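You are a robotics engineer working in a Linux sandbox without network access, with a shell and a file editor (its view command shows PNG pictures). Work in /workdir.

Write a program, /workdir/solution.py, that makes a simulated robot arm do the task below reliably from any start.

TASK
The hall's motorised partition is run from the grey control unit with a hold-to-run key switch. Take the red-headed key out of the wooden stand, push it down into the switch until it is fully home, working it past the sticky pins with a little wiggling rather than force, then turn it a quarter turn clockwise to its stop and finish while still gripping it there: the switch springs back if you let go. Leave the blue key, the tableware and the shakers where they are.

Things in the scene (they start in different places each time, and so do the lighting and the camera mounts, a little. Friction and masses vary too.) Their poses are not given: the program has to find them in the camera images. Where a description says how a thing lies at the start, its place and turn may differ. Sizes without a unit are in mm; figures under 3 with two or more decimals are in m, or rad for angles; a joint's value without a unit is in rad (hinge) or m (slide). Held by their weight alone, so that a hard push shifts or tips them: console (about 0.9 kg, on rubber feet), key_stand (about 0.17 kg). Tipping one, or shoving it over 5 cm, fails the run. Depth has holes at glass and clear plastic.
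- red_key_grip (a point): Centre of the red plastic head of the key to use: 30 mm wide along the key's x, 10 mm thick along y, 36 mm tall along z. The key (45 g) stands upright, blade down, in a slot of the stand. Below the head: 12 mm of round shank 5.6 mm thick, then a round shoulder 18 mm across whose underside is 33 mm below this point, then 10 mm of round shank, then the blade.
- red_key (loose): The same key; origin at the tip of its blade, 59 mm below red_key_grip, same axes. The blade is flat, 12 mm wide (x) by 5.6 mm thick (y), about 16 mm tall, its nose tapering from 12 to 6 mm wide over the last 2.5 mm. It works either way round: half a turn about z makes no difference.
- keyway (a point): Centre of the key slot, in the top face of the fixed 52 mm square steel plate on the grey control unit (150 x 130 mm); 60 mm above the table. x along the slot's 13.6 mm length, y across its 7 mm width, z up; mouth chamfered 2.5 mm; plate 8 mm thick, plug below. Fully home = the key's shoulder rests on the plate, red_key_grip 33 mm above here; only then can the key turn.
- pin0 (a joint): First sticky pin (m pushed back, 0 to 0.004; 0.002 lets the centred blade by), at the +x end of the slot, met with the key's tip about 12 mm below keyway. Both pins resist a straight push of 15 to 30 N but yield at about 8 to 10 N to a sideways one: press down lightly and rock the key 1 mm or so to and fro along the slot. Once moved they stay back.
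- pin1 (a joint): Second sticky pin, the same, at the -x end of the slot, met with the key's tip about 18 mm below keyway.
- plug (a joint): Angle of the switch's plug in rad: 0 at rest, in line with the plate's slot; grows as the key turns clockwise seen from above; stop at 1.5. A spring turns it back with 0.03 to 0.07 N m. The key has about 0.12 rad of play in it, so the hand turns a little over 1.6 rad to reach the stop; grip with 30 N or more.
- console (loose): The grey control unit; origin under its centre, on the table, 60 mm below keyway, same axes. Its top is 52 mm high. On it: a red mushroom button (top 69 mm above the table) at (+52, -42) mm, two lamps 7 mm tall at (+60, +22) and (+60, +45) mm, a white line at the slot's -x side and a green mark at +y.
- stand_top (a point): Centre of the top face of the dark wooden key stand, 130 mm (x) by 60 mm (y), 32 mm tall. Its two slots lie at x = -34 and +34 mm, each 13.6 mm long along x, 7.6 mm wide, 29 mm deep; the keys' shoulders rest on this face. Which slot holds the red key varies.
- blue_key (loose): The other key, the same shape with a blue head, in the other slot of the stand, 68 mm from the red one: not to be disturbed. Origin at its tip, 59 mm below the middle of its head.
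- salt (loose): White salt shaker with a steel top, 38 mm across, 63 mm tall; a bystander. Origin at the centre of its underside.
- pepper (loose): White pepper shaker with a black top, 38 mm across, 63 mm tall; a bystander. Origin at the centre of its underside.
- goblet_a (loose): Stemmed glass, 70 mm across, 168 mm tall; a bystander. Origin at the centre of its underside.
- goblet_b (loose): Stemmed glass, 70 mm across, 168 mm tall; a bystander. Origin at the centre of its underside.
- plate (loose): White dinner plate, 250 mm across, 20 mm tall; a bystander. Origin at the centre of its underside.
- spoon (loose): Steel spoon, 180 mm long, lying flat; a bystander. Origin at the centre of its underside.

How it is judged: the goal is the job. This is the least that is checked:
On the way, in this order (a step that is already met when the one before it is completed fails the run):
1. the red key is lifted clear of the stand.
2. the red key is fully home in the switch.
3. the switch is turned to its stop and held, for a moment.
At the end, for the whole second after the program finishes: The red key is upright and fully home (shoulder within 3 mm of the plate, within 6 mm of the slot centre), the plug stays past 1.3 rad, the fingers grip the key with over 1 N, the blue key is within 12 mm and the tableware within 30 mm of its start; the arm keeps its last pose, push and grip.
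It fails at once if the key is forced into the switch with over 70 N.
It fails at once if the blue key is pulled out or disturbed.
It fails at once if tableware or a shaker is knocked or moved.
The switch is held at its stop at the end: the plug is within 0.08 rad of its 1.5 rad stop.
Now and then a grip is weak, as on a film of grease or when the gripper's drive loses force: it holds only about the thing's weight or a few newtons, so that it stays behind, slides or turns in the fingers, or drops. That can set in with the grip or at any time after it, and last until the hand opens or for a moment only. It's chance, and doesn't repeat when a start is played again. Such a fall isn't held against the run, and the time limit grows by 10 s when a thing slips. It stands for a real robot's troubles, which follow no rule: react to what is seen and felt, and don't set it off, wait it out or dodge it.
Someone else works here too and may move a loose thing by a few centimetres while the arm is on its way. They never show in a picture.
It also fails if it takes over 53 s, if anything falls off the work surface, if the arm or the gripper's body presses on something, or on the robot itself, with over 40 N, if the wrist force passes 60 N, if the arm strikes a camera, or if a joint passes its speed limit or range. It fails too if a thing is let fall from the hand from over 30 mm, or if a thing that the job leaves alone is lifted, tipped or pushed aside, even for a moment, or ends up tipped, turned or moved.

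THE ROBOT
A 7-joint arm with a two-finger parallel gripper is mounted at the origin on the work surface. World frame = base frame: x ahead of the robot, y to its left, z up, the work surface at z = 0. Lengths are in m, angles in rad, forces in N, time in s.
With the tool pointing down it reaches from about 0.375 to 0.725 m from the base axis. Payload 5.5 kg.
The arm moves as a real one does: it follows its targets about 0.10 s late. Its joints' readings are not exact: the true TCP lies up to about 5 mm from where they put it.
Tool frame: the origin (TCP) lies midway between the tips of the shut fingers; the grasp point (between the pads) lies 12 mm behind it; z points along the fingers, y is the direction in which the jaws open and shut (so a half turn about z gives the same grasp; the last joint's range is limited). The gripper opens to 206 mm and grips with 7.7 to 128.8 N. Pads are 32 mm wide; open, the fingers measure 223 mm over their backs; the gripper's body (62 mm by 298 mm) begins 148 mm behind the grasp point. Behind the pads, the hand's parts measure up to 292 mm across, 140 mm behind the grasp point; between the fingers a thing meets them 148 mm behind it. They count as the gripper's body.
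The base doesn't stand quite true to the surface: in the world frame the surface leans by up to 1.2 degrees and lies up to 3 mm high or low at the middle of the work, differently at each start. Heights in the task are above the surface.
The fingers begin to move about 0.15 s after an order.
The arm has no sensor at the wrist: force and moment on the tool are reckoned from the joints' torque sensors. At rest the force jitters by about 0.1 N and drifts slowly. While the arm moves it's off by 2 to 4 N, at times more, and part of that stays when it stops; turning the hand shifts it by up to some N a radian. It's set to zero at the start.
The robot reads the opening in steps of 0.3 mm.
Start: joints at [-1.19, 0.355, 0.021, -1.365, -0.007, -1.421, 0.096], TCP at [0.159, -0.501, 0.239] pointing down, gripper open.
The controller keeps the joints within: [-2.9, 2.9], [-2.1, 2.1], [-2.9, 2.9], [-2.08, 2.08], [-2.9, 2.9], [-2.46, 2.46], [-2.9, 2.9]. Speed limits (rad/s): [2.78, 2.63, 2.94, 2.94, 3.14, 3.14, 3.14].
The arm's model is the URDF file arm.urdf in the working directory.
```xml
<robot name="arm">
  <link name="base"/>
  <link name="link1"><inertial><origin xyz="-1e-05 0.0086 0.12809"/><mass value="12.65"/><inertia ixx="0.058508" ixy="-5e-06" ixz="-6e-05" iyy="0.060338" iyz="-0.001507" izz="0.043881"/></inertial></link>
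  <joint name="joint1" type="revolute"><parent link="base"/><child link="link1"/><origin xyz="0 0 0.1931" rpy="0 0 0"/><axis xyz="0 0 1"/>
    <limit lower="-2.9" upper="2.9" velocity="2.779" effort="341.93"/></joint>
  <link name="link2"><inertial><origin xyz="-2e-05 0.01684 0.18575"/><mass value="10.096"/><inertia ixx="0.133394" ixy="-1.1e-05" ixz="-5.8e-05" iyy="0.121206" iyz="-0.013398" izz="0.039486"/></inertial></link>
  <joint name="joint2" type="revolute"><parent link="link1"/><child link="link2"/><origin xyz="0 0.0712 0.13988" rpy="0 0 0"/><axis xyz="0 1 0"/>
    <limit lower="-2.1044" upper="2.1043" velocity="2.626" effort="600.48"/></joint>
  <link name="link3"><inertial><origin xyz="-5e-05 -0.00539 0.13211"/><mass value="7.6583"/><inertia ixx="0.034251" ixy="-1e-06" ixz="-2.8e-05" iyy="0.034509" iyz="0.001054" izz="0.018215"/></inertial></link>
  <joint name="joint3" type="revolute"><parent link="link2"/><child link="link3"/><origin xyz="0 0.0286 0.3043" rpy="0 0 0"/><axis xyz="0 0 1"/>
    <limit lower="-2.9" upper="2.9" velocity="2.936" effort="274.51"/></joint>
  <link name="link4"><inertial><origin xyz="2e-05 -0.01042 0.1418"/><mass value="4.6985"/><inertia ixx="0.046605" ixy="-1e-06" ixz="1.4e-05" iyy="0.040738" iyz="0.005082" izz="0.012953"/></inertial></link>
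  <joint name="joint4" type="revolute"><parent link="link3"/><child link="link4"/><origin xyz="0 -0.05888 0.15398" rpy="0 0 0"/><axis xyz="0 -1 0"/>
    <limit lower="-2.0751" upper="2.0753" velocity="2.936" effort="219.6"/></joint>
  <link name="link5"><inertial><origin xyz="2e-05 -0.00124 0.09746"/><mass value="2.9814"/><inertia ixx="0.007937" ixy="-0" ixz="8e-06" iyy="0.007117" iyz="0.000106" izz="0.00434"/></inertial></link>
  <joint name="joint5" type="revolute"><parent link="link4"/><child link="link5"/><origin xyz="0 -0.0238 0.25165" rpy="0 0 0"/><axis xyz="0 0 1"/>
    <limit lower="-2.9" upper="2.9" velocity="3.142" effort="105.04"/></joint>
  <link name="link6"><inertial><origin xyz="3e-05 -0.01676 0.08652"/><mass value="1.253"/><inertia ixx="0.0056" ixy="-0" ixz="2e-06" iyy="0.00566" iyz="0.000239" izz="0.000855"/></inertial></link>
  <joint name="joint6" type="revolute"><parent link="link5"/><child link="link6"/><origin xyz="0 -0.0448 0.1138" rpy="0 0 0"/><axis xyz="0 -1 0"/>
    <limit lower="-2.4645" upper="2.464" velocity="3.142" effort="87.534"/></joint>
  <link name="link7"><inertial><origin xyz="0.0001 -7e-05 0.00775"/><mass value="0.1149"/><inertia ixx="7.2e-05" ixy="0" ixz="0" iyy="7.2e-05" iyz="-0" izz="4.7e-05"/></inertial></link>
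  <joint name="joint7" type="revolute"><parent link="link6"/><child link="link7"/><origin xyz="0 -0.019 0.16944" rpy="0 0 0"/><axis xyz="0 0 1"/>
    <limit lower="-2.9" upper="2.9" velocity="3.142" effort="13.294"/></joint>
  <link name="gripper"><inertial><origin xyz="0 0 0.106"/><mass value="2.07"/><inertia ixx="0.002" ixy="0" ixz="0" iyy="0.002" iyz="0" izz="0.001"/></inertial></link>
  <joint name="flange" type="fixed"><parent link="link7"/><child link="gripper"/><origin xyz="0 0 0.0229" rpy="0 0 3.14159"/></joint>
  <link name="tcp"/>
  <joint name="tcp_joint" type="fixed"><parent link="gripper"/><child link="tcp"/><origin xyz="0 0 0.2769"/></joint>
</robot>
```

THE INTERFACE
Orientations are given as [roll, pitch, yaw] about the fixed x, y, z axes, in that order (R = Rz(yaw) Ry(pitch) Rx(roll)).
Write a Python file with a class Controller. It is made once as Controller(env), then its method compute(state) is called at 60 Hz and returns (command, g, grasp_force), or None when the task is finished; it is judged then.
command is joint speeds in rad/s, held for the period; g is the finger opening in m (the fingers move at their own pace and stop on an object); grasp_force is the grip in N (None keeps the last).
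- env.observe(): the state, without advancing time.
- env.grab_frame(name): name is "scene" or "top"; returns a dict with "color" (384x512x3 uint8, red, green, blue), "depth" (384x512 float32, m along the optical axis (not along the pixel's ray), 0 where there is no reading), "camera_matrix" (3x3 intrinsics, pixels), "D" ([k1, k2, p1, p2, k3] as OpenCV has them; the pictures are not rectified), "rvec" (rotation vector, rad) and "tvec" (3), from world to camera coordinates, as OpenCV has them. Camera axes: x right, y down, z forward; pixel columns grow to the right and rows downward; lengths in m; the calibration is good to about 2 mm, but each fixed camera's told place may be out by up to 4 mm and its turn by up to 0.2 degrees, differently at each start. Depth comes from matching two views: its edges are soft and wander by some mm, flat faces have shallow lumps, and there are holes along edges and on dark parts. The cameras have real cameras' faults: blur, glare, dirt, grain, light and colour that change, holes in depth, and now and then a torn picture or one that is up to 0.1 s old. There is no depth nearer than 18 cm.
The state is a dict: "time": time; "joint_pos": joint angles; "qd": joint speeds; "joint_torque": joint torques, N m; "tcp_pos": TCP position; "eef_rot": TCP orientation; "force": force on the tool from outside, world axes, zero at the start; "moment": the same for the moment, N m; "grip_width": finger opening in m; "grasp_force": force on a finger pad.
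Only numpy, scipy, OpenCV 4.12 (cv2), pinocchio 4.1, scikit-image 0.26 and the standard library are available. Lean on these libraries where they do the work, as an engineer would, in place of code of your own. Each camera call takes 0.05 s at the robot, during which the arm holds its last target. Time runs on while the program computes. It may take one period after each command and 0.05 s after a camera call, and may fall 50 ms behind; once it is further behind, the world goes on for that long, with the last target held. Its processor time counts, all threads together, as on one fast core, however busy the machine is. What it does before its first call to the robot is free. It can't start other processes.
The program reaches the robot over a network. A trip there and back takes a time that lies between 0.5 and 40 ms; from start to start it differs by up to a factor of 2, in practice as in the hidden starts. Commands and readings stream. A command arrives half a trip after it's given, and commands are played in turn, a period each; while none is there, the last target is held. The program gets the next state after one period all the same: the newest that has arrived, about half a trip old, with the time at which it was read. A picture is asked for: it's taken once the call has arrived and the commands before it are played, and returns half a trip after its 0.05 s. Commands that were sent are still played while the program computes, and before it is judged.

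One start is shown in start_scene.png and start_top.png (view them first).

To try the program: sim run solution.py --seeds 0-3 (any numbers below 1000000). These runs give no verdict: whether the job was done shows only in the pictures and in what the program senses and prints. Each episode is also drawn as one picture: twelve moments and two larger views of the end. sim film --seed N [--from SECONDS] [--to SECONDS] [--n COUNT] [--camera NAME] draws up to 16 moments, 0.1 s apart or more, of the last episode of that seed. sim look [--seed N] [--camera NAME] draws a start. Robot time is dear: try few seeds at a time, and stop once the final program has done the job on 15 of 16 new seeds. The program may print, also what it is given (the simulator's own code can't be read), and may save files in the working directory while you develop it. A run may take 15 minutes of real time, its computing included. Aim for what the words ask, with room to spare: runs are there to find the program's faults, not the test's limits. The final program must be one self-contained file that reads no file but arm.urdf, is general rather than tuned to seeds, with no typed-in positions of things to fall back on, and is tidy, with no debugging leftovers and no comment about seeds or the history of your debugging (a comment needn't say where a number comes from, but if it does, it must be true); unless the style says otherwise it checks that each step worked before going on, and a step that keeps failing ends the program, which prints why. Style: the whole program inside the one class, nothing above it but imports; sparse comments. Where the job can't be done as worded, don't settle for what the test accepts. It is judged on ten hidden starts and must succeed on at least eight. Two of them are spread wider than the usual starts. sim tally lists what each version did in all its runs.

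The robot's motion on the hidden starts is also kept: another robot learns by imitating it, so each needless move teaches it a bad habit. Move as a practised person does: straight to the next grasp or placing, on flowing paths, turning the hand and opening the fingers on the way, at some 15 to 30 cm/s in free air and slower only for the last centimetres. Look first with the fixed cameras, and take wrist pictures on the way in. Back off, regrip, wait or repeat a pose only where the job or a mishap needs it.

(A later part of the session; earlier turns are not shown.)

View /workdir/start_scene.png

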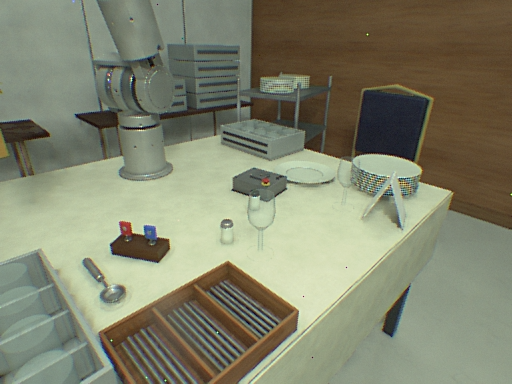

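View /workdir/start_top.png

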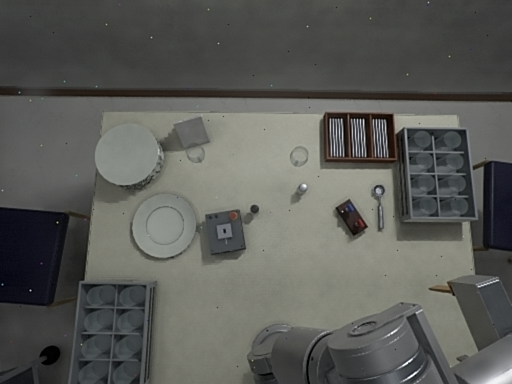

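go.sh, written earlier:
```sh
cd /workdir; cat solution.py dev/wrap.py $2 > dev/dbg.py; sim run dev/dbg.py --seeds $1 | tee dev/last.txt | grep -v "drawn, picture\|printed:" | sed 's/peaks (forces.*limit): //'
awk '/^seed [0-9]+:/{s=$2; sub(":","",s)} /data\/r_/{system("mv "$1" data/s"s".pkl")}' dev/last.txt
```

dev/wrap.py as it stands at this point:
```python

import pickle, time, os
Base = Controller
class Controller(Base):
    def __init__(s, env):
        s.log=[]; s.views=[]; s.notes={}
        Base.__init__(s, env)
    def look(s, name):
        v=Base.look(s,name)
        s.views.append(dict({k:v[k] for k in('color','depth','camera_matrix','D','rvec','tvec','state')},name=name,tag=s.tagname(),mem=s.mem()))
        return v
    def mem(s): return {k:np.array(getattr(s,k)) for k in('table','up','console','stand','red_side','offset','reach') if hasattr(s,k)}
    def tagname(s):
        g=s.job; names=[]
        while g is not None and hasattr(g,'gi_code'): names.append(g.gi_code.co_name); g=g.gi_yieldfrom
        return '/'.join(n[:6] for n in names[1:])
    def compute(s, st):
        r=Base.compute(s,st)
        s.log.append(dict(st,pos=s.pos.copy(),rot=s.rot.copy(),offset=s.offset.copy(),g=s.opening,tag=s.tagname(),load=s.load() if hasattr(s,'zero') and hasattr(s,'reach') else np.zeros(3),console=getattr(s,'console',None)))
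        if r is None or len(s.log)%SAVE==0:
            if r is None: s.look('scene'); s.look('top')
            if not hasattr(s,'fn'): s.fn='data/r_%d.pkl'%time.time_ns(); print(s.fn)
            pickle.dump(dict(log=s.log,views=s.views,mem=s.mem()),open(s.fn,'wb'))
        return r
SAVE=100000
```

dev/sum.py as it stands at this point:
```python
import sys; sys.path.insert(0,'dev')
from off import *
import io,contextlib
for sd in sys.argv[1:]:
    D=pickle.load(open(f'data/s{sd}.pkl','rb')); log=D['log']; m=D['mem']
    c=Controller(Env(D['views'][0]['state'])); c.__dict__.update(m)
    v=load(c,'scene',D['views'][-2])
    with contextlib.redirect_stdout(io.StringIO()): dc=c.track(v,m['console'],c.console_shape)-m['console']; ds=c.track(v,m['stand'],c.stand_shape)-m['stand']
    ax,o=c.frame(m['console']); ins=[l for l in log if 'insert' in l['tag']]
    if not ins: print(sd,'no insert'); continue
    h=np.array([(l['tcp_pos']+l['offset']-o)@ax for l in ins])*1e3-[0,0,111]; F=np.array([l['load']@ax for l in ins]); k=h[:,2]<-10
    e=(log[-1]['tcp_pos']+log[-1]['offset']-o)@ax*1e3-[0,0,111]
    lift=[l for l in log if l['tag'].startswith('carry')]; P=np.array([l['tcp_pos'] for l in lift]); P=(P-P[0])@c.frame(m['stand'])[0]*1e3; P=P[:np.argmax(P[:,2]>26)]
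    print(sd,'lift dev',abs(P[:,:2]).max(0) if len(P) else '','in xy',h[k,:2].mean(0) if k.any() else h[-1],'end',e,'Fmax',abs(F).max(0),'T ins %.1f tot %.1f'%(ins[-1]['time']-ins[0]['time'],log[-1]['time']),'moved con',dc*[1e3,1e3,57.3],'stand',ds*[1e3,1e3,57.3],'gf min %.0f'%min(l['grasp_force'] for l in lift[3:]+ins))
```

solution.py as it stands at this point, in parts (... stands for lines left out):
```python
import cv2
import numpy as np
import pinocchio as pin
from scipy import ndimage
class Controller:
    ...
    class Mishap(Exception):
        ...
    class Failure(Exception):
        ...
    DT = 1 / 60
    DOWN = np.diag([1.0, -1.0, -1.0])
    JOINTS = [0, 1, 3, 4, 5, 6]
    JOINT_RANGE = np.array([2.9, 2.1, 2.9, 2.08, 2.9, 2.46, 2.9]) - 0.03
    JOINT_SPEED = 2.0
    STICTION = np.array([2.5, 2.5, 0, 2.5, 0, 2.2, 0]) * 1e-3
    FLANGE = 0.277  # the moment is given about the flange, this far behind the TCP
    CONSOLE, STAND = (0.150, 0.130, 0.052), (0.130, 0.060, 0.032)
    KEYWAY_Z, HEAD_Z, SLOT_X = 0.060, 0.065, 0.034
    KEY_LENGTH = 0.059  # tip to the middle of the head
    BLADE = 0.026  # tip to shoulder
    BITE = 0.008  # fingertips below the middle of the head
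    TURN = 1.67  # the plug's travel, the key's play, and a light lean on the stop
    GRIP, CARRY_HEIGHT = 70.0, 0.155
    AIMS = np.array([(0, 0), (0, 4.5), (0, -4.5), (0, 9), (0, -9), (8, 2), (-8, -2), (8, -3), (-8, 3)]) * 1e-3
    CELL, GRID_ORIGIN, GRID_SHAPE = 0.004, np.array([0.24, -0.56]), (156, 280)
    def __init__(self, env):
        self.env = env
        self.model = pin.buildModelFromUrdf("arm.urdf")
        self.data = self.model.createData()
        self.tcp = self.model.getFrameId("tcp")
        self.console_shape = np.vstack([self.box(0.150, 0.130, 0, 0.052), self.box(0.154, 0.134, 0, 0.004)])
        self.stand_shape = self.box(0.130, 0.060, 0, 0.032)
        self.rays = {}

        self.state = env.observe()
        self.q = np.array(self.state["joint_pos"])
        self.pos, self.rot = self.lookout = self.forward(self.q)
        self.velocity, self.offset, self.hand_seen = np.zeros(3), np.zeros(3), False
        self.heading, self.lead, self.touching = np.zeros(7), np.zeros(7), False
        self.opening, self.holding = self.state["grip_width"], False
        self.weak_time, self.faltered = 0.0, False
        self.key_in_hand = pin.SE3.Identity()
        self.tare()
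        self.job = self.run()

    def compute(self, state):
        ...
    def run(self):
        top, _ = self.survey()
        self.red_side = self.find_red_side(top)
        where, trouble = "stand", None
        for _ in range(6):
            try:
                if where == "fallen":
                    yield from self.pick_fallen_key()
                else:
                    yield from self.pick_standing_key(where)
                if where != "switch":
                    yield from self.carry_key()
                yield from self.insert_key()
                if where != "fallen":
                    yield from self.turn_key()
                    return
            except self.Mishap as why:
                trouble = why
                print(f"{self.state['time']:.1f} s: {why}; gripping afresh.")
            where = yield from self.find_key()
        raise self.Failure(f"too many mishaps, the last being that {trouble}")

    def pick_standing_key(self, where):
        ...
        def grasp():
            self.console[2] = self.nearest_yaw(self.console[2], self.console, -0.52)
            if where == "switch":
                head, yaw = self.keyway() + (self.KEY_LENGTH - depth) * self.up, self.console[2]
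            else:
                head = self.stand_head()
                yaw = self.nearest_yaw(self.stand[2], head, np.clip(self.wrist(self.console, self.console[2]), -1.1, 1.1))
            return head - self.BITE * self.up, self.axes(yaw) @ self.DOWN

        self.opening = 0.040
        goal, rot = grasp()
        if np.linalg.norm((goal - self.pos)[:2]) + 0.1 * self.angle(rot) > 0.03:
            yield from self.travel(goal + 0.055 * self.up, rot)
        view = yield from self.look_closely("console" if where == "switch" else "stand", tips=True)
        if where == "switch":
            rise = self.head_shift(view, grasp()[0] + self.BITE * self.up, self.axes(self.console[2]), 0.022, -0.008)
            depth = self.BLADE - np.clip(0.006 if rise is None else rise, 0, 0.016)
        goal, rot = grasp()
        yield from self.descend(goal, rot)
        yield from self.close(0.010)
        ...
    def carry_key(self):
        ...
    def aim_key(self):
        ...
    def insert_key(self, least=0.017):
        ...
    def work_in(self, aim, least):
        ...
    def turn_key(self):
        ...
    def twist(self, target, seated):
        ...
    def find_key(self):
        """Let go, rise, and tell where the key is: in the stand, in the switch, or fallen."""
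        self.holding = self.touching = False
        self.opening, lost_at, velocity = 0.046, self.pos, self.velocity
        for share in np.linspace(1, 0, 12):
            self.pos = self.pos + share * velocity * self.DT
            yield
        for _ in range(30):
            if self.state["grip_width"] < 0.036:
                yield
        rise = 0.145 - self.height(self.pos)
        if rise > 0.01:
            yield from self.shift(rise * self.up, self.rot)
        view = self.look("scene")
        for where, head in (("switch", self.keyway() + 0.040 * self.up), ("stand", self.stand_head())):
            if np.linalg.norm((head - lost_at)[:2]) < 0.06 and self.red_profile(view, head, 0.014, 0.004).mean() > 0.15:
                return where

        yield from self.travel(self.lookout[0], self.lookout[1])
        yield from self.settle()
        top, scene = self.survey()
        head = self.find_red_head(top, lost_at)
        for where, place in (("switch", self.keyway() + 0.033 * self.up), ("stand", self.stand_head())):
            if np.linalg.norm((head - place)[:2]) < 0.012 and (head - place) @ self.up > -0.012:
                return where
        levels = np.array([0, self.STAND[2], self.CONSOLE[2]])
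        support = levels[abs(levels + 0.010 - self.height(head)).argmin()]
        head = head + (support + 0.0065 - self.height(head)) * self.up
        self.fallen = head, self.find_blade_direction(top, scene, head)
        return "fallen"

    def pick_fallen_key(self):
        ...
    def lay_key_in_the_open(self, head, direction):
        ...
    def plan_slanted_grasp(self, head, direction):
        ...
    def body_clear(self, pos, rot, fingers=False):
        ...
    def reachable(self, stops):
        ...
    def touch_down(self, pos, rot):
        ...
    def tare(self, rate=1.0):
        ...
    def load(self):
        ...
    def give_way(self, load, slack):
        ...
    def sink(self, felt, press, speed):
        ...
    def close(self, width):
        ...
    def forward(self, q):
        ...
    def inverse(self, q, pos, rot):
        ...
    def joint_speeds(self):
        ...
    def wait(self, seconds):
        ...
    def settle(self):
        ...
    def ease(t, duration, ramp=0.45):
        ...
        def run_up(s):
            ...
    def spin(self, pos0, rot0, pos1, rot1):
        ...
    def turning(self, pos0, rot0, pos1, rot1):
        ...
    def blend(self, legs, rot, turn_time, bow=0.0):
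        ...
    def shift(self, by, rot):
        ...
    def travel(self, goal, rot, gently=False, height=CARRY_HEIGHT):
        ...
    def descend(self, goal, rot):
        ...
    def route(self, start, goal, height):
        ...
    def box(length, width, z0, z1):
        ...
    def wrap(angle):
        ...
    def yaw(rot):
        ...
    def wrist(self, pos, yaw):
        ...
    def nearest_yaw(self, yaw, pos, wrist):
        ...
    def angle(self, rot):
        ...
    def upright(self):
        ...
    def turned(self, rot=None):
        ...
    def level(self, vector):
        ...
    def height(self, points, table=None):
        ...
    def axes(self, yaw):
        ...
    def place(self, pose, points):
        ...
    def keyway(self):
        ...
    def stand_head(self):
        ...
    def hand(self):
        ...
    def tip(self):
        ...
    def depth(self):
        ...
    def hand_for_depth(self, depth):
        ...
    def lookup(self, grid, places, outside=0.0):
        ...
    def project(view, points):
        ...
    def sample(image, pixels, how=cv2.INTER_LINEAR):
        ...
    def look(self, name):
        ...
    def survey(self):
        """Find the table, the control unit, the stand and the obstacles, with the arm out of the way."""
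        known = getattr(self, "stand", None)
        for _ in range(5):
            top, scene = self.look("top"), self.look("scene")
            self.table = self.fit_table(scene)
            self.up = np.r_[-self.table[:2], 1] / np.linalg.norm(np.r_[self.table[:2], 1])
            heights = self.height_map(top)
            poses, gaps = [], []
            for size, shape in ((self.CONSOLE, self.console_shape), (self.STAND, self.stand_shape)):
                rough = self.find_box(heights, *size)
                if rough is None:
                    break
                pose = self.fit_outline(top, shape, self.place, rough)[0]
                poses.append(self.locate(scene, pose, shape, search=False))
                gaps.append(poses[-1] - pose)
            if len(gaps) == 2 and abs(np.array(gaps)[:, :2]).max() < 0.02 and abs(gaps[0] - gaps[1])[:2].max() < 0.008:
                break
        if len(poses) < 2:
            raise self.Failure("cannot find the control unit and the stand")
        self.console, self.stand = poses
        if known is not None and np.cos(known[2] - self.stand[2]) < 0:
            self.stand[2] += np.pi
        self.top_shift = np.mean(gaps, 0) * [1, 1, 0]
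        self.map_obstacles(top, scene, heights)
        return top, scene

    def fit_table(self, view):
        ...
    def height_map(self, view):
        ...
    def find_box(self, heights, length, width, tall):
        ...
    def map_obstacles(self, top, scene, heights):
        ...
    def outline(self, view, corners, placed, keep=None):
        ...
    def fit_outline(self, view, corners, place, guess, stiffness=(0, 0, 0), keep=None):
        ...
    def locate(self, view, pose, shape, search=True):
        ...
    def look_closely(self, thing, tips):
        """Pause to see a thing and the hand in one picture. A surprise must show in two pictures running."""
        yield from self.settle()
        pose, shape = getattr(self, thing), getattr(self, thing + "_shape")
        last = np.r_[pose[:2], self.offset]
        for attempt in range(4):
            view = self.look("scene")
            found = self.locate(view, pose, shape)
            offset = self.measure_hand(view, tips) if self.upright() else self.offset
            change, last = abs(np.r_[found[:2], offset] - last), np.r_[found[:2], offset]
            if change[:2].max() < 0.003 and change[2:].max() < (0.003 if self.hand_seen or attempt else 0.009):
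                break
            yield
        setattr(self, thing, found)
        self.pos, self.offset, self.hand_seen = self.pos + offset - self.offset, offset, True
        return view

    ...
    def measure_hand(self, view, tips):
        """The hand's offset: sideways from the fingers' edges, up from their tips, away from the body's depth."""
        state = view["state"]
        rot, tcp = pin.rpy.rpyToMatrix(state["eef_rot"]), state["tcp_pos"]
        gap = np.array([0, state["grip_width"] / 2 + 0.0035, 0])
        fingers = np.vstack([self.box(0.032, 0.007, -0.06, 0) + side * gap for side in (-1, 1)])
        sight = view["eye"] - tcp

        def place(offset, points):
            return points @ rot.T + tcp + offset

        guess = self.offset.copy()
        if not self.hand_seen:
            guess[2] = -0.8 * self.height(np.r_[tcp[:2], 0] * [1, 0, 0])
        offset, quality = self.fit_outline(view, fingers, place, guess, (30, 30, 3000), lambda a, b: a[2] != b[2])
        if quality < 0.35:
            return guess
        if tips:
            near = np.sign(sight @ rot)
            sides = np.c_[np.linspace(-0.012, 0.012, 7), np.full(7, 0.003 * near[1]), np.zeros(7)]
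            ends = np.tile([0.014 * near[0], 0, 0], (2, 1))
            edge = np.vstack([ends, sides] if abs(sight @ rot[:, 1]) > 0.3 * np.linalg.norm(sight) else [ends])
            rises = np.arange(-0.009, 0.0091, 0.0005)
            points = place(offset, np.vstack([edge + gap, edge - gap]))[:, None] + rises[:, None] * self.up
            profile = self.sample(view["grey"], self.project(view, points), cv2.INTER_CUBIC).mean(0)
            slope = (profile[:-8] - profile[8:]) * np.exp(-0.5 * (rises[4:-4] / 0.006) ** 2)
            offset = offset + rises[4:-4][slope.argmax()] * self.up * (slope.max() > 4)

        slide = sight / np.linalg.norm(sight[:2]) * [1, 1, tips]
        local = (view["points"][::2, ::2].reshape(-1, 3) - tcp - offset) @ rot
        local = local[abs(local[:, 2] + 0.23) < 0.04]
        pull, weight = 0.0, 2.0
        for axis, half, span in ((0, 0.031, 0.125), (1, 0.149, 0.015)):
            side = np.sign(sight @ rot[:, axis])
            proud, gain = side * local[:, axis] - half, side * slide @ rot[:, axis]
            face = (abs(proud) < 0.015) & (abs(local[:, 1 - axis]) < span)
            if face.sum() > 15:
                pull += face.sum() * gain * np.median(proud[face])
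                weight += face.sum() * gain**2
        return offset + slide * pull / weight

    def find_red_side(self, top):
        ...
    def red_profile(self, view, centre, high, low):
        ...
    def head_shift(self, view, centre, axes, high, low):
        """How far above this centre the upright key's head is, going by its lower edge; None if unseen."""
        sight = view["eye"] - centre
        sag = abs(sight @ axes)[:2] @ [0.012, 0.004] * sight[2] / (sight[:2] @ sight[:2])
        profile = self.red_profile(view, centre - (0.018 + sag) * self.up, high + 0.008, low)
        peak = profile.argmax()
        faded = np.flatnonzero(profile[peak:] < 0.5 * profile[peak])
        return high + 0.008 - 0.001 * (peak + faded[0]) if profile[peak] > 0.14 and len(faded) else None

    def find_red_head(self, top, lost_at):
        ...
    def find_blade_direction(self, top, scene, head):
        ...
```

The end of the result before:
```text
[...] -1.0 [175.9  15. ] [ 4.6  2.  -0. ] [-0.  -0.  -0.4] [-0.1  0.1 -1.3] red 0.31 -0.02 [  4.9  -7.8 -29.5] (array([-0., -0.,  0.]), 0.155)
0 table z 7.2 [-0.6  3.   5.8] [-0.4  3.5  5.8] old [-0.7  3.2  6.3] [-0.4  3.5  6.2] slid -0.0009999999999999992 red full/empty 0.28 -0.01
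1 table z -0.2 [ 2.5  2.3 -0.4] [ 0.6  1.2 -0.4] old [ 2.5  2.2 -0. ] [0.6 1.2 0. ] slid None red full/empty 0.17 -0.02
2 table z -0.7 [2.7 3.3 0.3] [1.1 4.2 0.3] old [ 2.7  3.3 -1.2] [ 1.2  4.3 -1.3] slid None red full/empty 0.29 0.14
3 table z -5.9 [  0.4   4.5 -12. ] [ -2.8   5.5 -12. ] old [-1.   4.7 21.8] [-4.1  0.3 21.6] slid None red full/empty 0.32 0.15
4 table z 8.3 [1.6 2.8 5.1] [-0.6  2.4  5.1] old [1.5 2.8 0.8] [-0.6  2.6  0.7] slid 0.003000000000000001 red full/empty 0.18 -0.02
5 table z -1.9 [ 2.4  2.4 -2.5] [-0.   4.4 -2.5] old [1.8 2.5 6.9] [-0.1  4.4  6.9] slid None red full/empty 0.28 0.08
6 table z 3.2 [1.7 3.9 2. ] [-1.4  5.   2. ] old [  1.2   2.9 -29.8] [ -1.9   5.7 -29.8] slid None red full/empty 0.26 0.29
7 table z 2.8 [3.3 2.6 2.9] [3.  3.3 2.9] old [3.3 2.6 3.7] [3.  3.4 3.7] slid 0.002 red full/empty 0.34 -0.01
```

```bash
cd /workdir; cat > dev/ed.py <<'E'
s=open('/workdir/solution.py').read()
def rep(a,b):
    global s
    assert s.count(a)==1,(s.count(a),a)
    s=s.replace(a,b)
def save(): open('/workdir/solution.py','w').write(s)
E
python - <<'E'
exec(open('dev/ed.py').read())
rep('''        guess = self.offset.copy()
        if not self.hand_seen:
            guess[2] = -0.8 * self.height(np.r_[tcp[:2], 0] * [1, 0, 0])
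        offset, quality = self.fit_outline(view, fingers, place, guess,''','''        offset, quality = self.fit_outline(view, fingers, place, self.offset,''')
rep("            return guess\n","            return self.offset\n")
rep('''        self.red_side = self.find_red_side(top)
''','''        self.red_side = self.find_red_side(top)
        # Mid-work the surface is near z = 0, so most of the height it is seen at is the camera's error.
        self.set_offset(np.array([0, 0, 0.8 * self.table @ [0.55, 0, 1]]))
''')
rep('''        self.pos, self.offset, self.hand_seen = self.pos + offset - self.offset, offset, True
        return view
''','''        self.set_offset(offset)
        self.hand_seen = True
        return view

    def set_offset(self, offset):
        self.pos, self.offset = self.pos + offset - self.offset, offset
''')
rep("np.arange(-0.009, 0.0091, 0.0005)","np.arange(-0.007, 0.0071, 0.0005)")
rep('''known = getattr(self, "stand", None)''','known = self.stand')
rep("        self.rays = {}\n","        self.rays, self.console, self.stand = {}, None, None\n        self.head_redness = {\"stand\": 0.25, \"switch\": 0.17}\n")
rep('''            depth = self.BLADE - np.clip(0.006 if rise is None else rise, 0, 0.016)
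''','''            depth = self.BLADE - np.clip(0.006 if rise is None else rise, 0, 0.016)
        else:
            self.head_redness["stand"] = self.red_profile(view, self.stand_head(), 0.014, 0.004).mean()
''')
rep('''            if np.linalg.norm((head - lost_at)[:2]) < 0.06 and self.red_profile(view, head, 0.014, 0.004).mean() > 0.15:
''','''            redness = self.red_profile(view, head, 0.014, 0.004).mean()
            if np.linalg.norm((head - lost_at)[:2]) < 0.06 and redness > max(0.7 * self.head_redness[where], 0.08):
''')
rep("centre - (0.018 + sag) * self.up","centre - (0.0165 + sag) * self.up")
save()
E
python - <<'E'
s=open('/workdir/dev/wrap.py').read()
s=s.replace("load=s.load() if hasattr(s,'zero') and hasattr(s,'reach') else np.zeros(3)","load=s.load(),depth=s.depth() if s.console is not None else 0,kih=s.key_in_hand.translation.copy()").replace("'reach')","'top_shift')").replace("console=getattr(s,'console',None)","console=np.array(s.console)")
s=s.replace("SAVE=100000","""    def measure_hand(s,v,tips):
        o=Base.measure_hand(s,v,tips); s.notes.setdefault('off',[]).append(np.round(o*1e3,1).tolist()); return o
    def head_shift(s,*a):
        o=Base.head_shift(s,*a); print('head_shift',o and round(o*1e3,1)); return o
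    def look_closely(s,thing,tips):
        p=getattr(s,thing).copy(); v=yield from Base.look_closely(s,thing,tips); d=(getattr(s,thing)-p)*[1e3,1e3,57.3]
        print(thing,np.round(d,1),'MOVED' if abs(d).max()>4 else '',s.notes.pop('off',None)); return v
SAVE=100000""")
open('/workdir/dev/wrap.py','w').write(s)
s=open('/workdir/dev/sum.py').read()
s=s.replace("c.track(","c.locate(").replace("ax,o=c.frame(m['console'])","ax,o=c.axes(m['console'][2]),c.place(m['console'],np.zeros(3))").replace("c.frame(m['stand'])[0]","c.axes(m['stand'][2])")
s=s.replace("'gf min","'turn %.3f Fturn'%(c.wrap(m['console'][2]-log[-1]['eef_rot'][2])),abs(np.array([l['load'] for l in log if 'turn' in l['tag']]+[np.zeros(3)])).max(0),log[-1]['load'],'gf min")
open('/workdir/dev/sum.py','w').write(s)
E
bash dev/go.sh 0-7; python dev/sum.py 0 1 2 3 4 5 6 7
```

```text
seed 0: ran (17.75 s, 0.23 s of it while the program computed)
  {'wrist_N': 23.47, 'joint_speed': 0.41}
    stand [ 0.  -0.   0.1]  [[-0.5, 3.2, 5.8]]
    console [ 0.  -0.2 -0.1]  [[-0.3, 3.8, 5.8]]
    head_shift None
    Done: the key is home and held at the stop.
    data/r_1799221881013088896.pkl
seed 1: ran (18.18 s, 0.22 s of it while the program computed)
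  {'wrist_N': 37.27, 'joint_speed': 0.41}
    stand [-0.2  0.1 -0.3]  [[2.5, 2.5, -1.2]]
    console [-0.1  0.1  0. ]  [[0.8, 1.8, -1.2]]
    head_shift 0.0
    Done: the key is home and held at the stop.
    data/r_1799221881491658999.pkl
seed 2: ran (17.67 s, 0.22 s of it while the program computed)
  {'wrist_N': 36.93, 'joint_speed': 0.41}
    stand [ 0.   0.  -0.1]  [[2.4, 3.4, 0.1]]
    console [ 0. -0. -0.]  [[1.2, 3.7, 0.1]]
    head_shift 2.0
    Done: the key is home and held at the stop.
    data/r_1799221880780871070.pkl
seed 3: ran (37.35 s, 0.32 s of it while the program computed)
  {'wrist_N': 25.43, 'joint_speed': 0.31}
    stand [0.1 0.  0.1]  [[0.3, 4.5, -12.7]]
    console [0.  0.1 0.1]  [[-3.9, 2.6, -12.7], [-3.2, 1.8, -12.7]]
    head_shift 3.0
    10.2 s: the key missed the slot.
    console [-0. -0.  0.]  [[-2.6, 1.2, -12.7]]
    head_shift 3.0
    13.0 s: the key missed the slot.
    console [ 0.1  0.1 -0.2]  [[-3.1, 1.8, -12.7]]
    head_shift 2.0
    15.8 s: the key missed the slot.
    console [ 0.  0. -0.]  [[-3.1, 2.9, -12.7]]
    head_shift 2.0
    18.6 s: the key missed the slot.
    console [-0.1  0.  -0. ]  [[-2.8, 2.7, -12.7]]
    head_shift 2.0
    21.8 s: the key missed the slot.
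    console [-0.  -0.   0.3]  [[-2.4, 1.1, -12.7]]
    head_shift 1.0
    25.1 s: the key missed the slot.
    console [ 0.1  0.1 -0.2]  [[-2.6, 3.0, -12.7]]
    head_shift 2.0
    28.4 s: the key missed the slot.
    console [-0.1 -0.2  0. ]  [[-3.1, 2.5, -12.7]]
    head_shift 2.0
    31.4 s: the key missed the slot.
    console [ 0.2  0.1 -0.2]  [[-2.2, 1.1, -12.7]]
    head_shift 4.0
    34.8 s: the key missed the slot.
    console [-0.2 -0.1  0.2]  [[-2.8, 1.4, -12.7]]
    head_shift 3.0
    Stopped: the key cannot find the slot.
    data/r_1799221900939618499.pkl
seed 4: ran (20.72 s, 0.22 s of it while the program computed)
  {'wrist_N': 31.23, 'joint_speed': 0.41}
    stand [ 0.6 -0.2  0. ]  [[1.4, 3.0, 4.7]]
    4.9 s: the key has left the fingers; gripping afresh.
    stand [-0.6 -1.4  1.9]  [[2.0, 2.1, 4.9]]
    console [ 0.3 -0.7  0. ]  [[-0.5, 2.6, 4.9]]
    head_shift 0.0
    Done: the key is home and held at the stop.
    data/r_1799221915080019313.pkl
seed 5: ran (27.32 s, 0.38 s of it while the program computed)
  {'wrist_N': 24.7, 'joint_speed': 0.42}
    stand [ 0.  -0.  -0.2]  [[2.4, 2.5, -9.3]]
    console [-0.  -0.1  0.2]  [[0.1, 4.1, -9.3]]
    head_shift None
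    11.2 s: the grip is too poor to push with; gripping afresh.
    console [ 0.3  0.1 -0.1]  [[0.0, 3.7, -10.3]]
    head_shift None
    Done: the key is home and held at the stop.
    data/r_1799221913594573881.pkl
seed 6: ran (17.99 s, 0.2 s of it while the program computed)
  {'wrist_N': 26.61, 'joint_speed': 0.41}
    stand [ 0.1 -0.1  0.3]  [[1.7, 4.5, 0.9]]
    console [-0.6  0.1 -0.1]  [[-1.3, 5.3, 0.9], [-1.3, 5.4, 0.9]]
    head_shift None
    Done: the key is home and held at the stop.
    data/r_1799221904361351766.pkl
seed 7: ran (16.92 s, 0.21 s of it while the program computed)
  {'wrist_N': 38.23, 'joint_speed': 0.46}
    stand [-0.1 -0.  -0.2]  [[3.1, 2.7, 2.6]]
    console [-0. -0. -0.]  [[2.8, 2.6, 2.6]]
    head_shift 1.0
    Done: the key is home and held at the stop.
    data/r_1799221921748637723.pkl
8 run
0 lift dev [0.9 0.6] in xy [1.  0.5] end [ -0.7  -1.3 -26.8] Fmax [ 5.3  3.8 14.8] T ins 6.7 tot 16.2 moved con [ 0.6 -0.5 -0.1] stand [ 0.3 -0.2 -0. ] turn 1.667 Fturn [ 5.6  6.9 25.7] [-2.8  6.9 19.6] gf min 70
1 lift dev [1.2 0.8] in xy [1.7 1.1] end [ -3.6  -5.3 -27.3] Fmax [ 7.   4.4 19.9] T ins 7.5 tot 16.7 moved con [-0.   0.1  0. ] stand [-0.5 -1.3  2.2] turn 1.664 Fturn [ 9.8 11.6 35.1] [-7.7  5.3 24.7] gf min 70
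2 lift dev [0.7 0.5] in xy [-0.5  0. ] end [ -1.4  -2.9 -27.8] Fmax [ 6.4  3.2 17. ] T ins 6.8 tot 16.2 moved con [-0. -0. -0.] stand [-0.1  0.1  0.1] turn 1.671 Fturn [ 8.8  6.3 37.4] [-8.7  4.6 23.1] gf min 70
3 lift dev [2.1 0.4] in xy [-1.7  0.4 14.6] end [-1.   0.2 14.7] Fmax [ 3.2  2.7 26.8] T ins 28.1 tot 35.8 moved con [0.  0.2 0.1] stand [ 1.6 -0.8  0. ] turn 0.003 Fturn [0. 0. 0.] [ 0.2 -0.  -0.1] gf min 70
4 lift dev [0.8 1.1] in xy [-3.2 -0.3] end [ -2.1  -0.8 -26.6] Fmax [10.5  4.6 19.5] T ins 6.7 tot 19.2 moved con [ 0.   0.1 -0.1] stand [ 1.7 -0.9  0.3] turn 1.669 Fturn [10.5  6.4 33.4] [-10.2   1.1  16.1] gf min 0
5 lift dev [1.5 0.5] in xy [0.8 0.1] end [ -1.   -1.5 -28.9] Fmax [6.7 2.1 8.8] T ins 15.9 tot 25.8 moved con [11.2 -4.  10.2] stand [-0.2  0.1 -0.1] turn 1.670 Fturn [11.1  9.6 20.7] [ 3.7  0.9 -8.2] gf min 28
6 lift dev [1.  0.5] in xy [-1.9  0.1] end [ -4.4  -2.  -26.2] Fmax [ 6.3  4.4 15.8] T ins 6.9 tot 16.5 moved con [-0.1  0.2 -0.1] stand [ 0.3 -1.4 -1.3] turn 1.670 Fturn [ 7.5  8.6 23. ] [-5.2  7.3 22.5] gf min 69
7 lift dev [1.  0.5] in xy [-2.7 -0.6] end [ -2.3  -0.9 -26.3] Fmax [ 7.3  3.7 19.8] T ins 6.4 tot 15.4 moved con [0.1 0.  0.1] stand [ 0.8 -0.9  1.4] turn 1.670 Fturn [ 9.2  5.  37.1] [-8.9  1.6 20.1] gf min 70
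```

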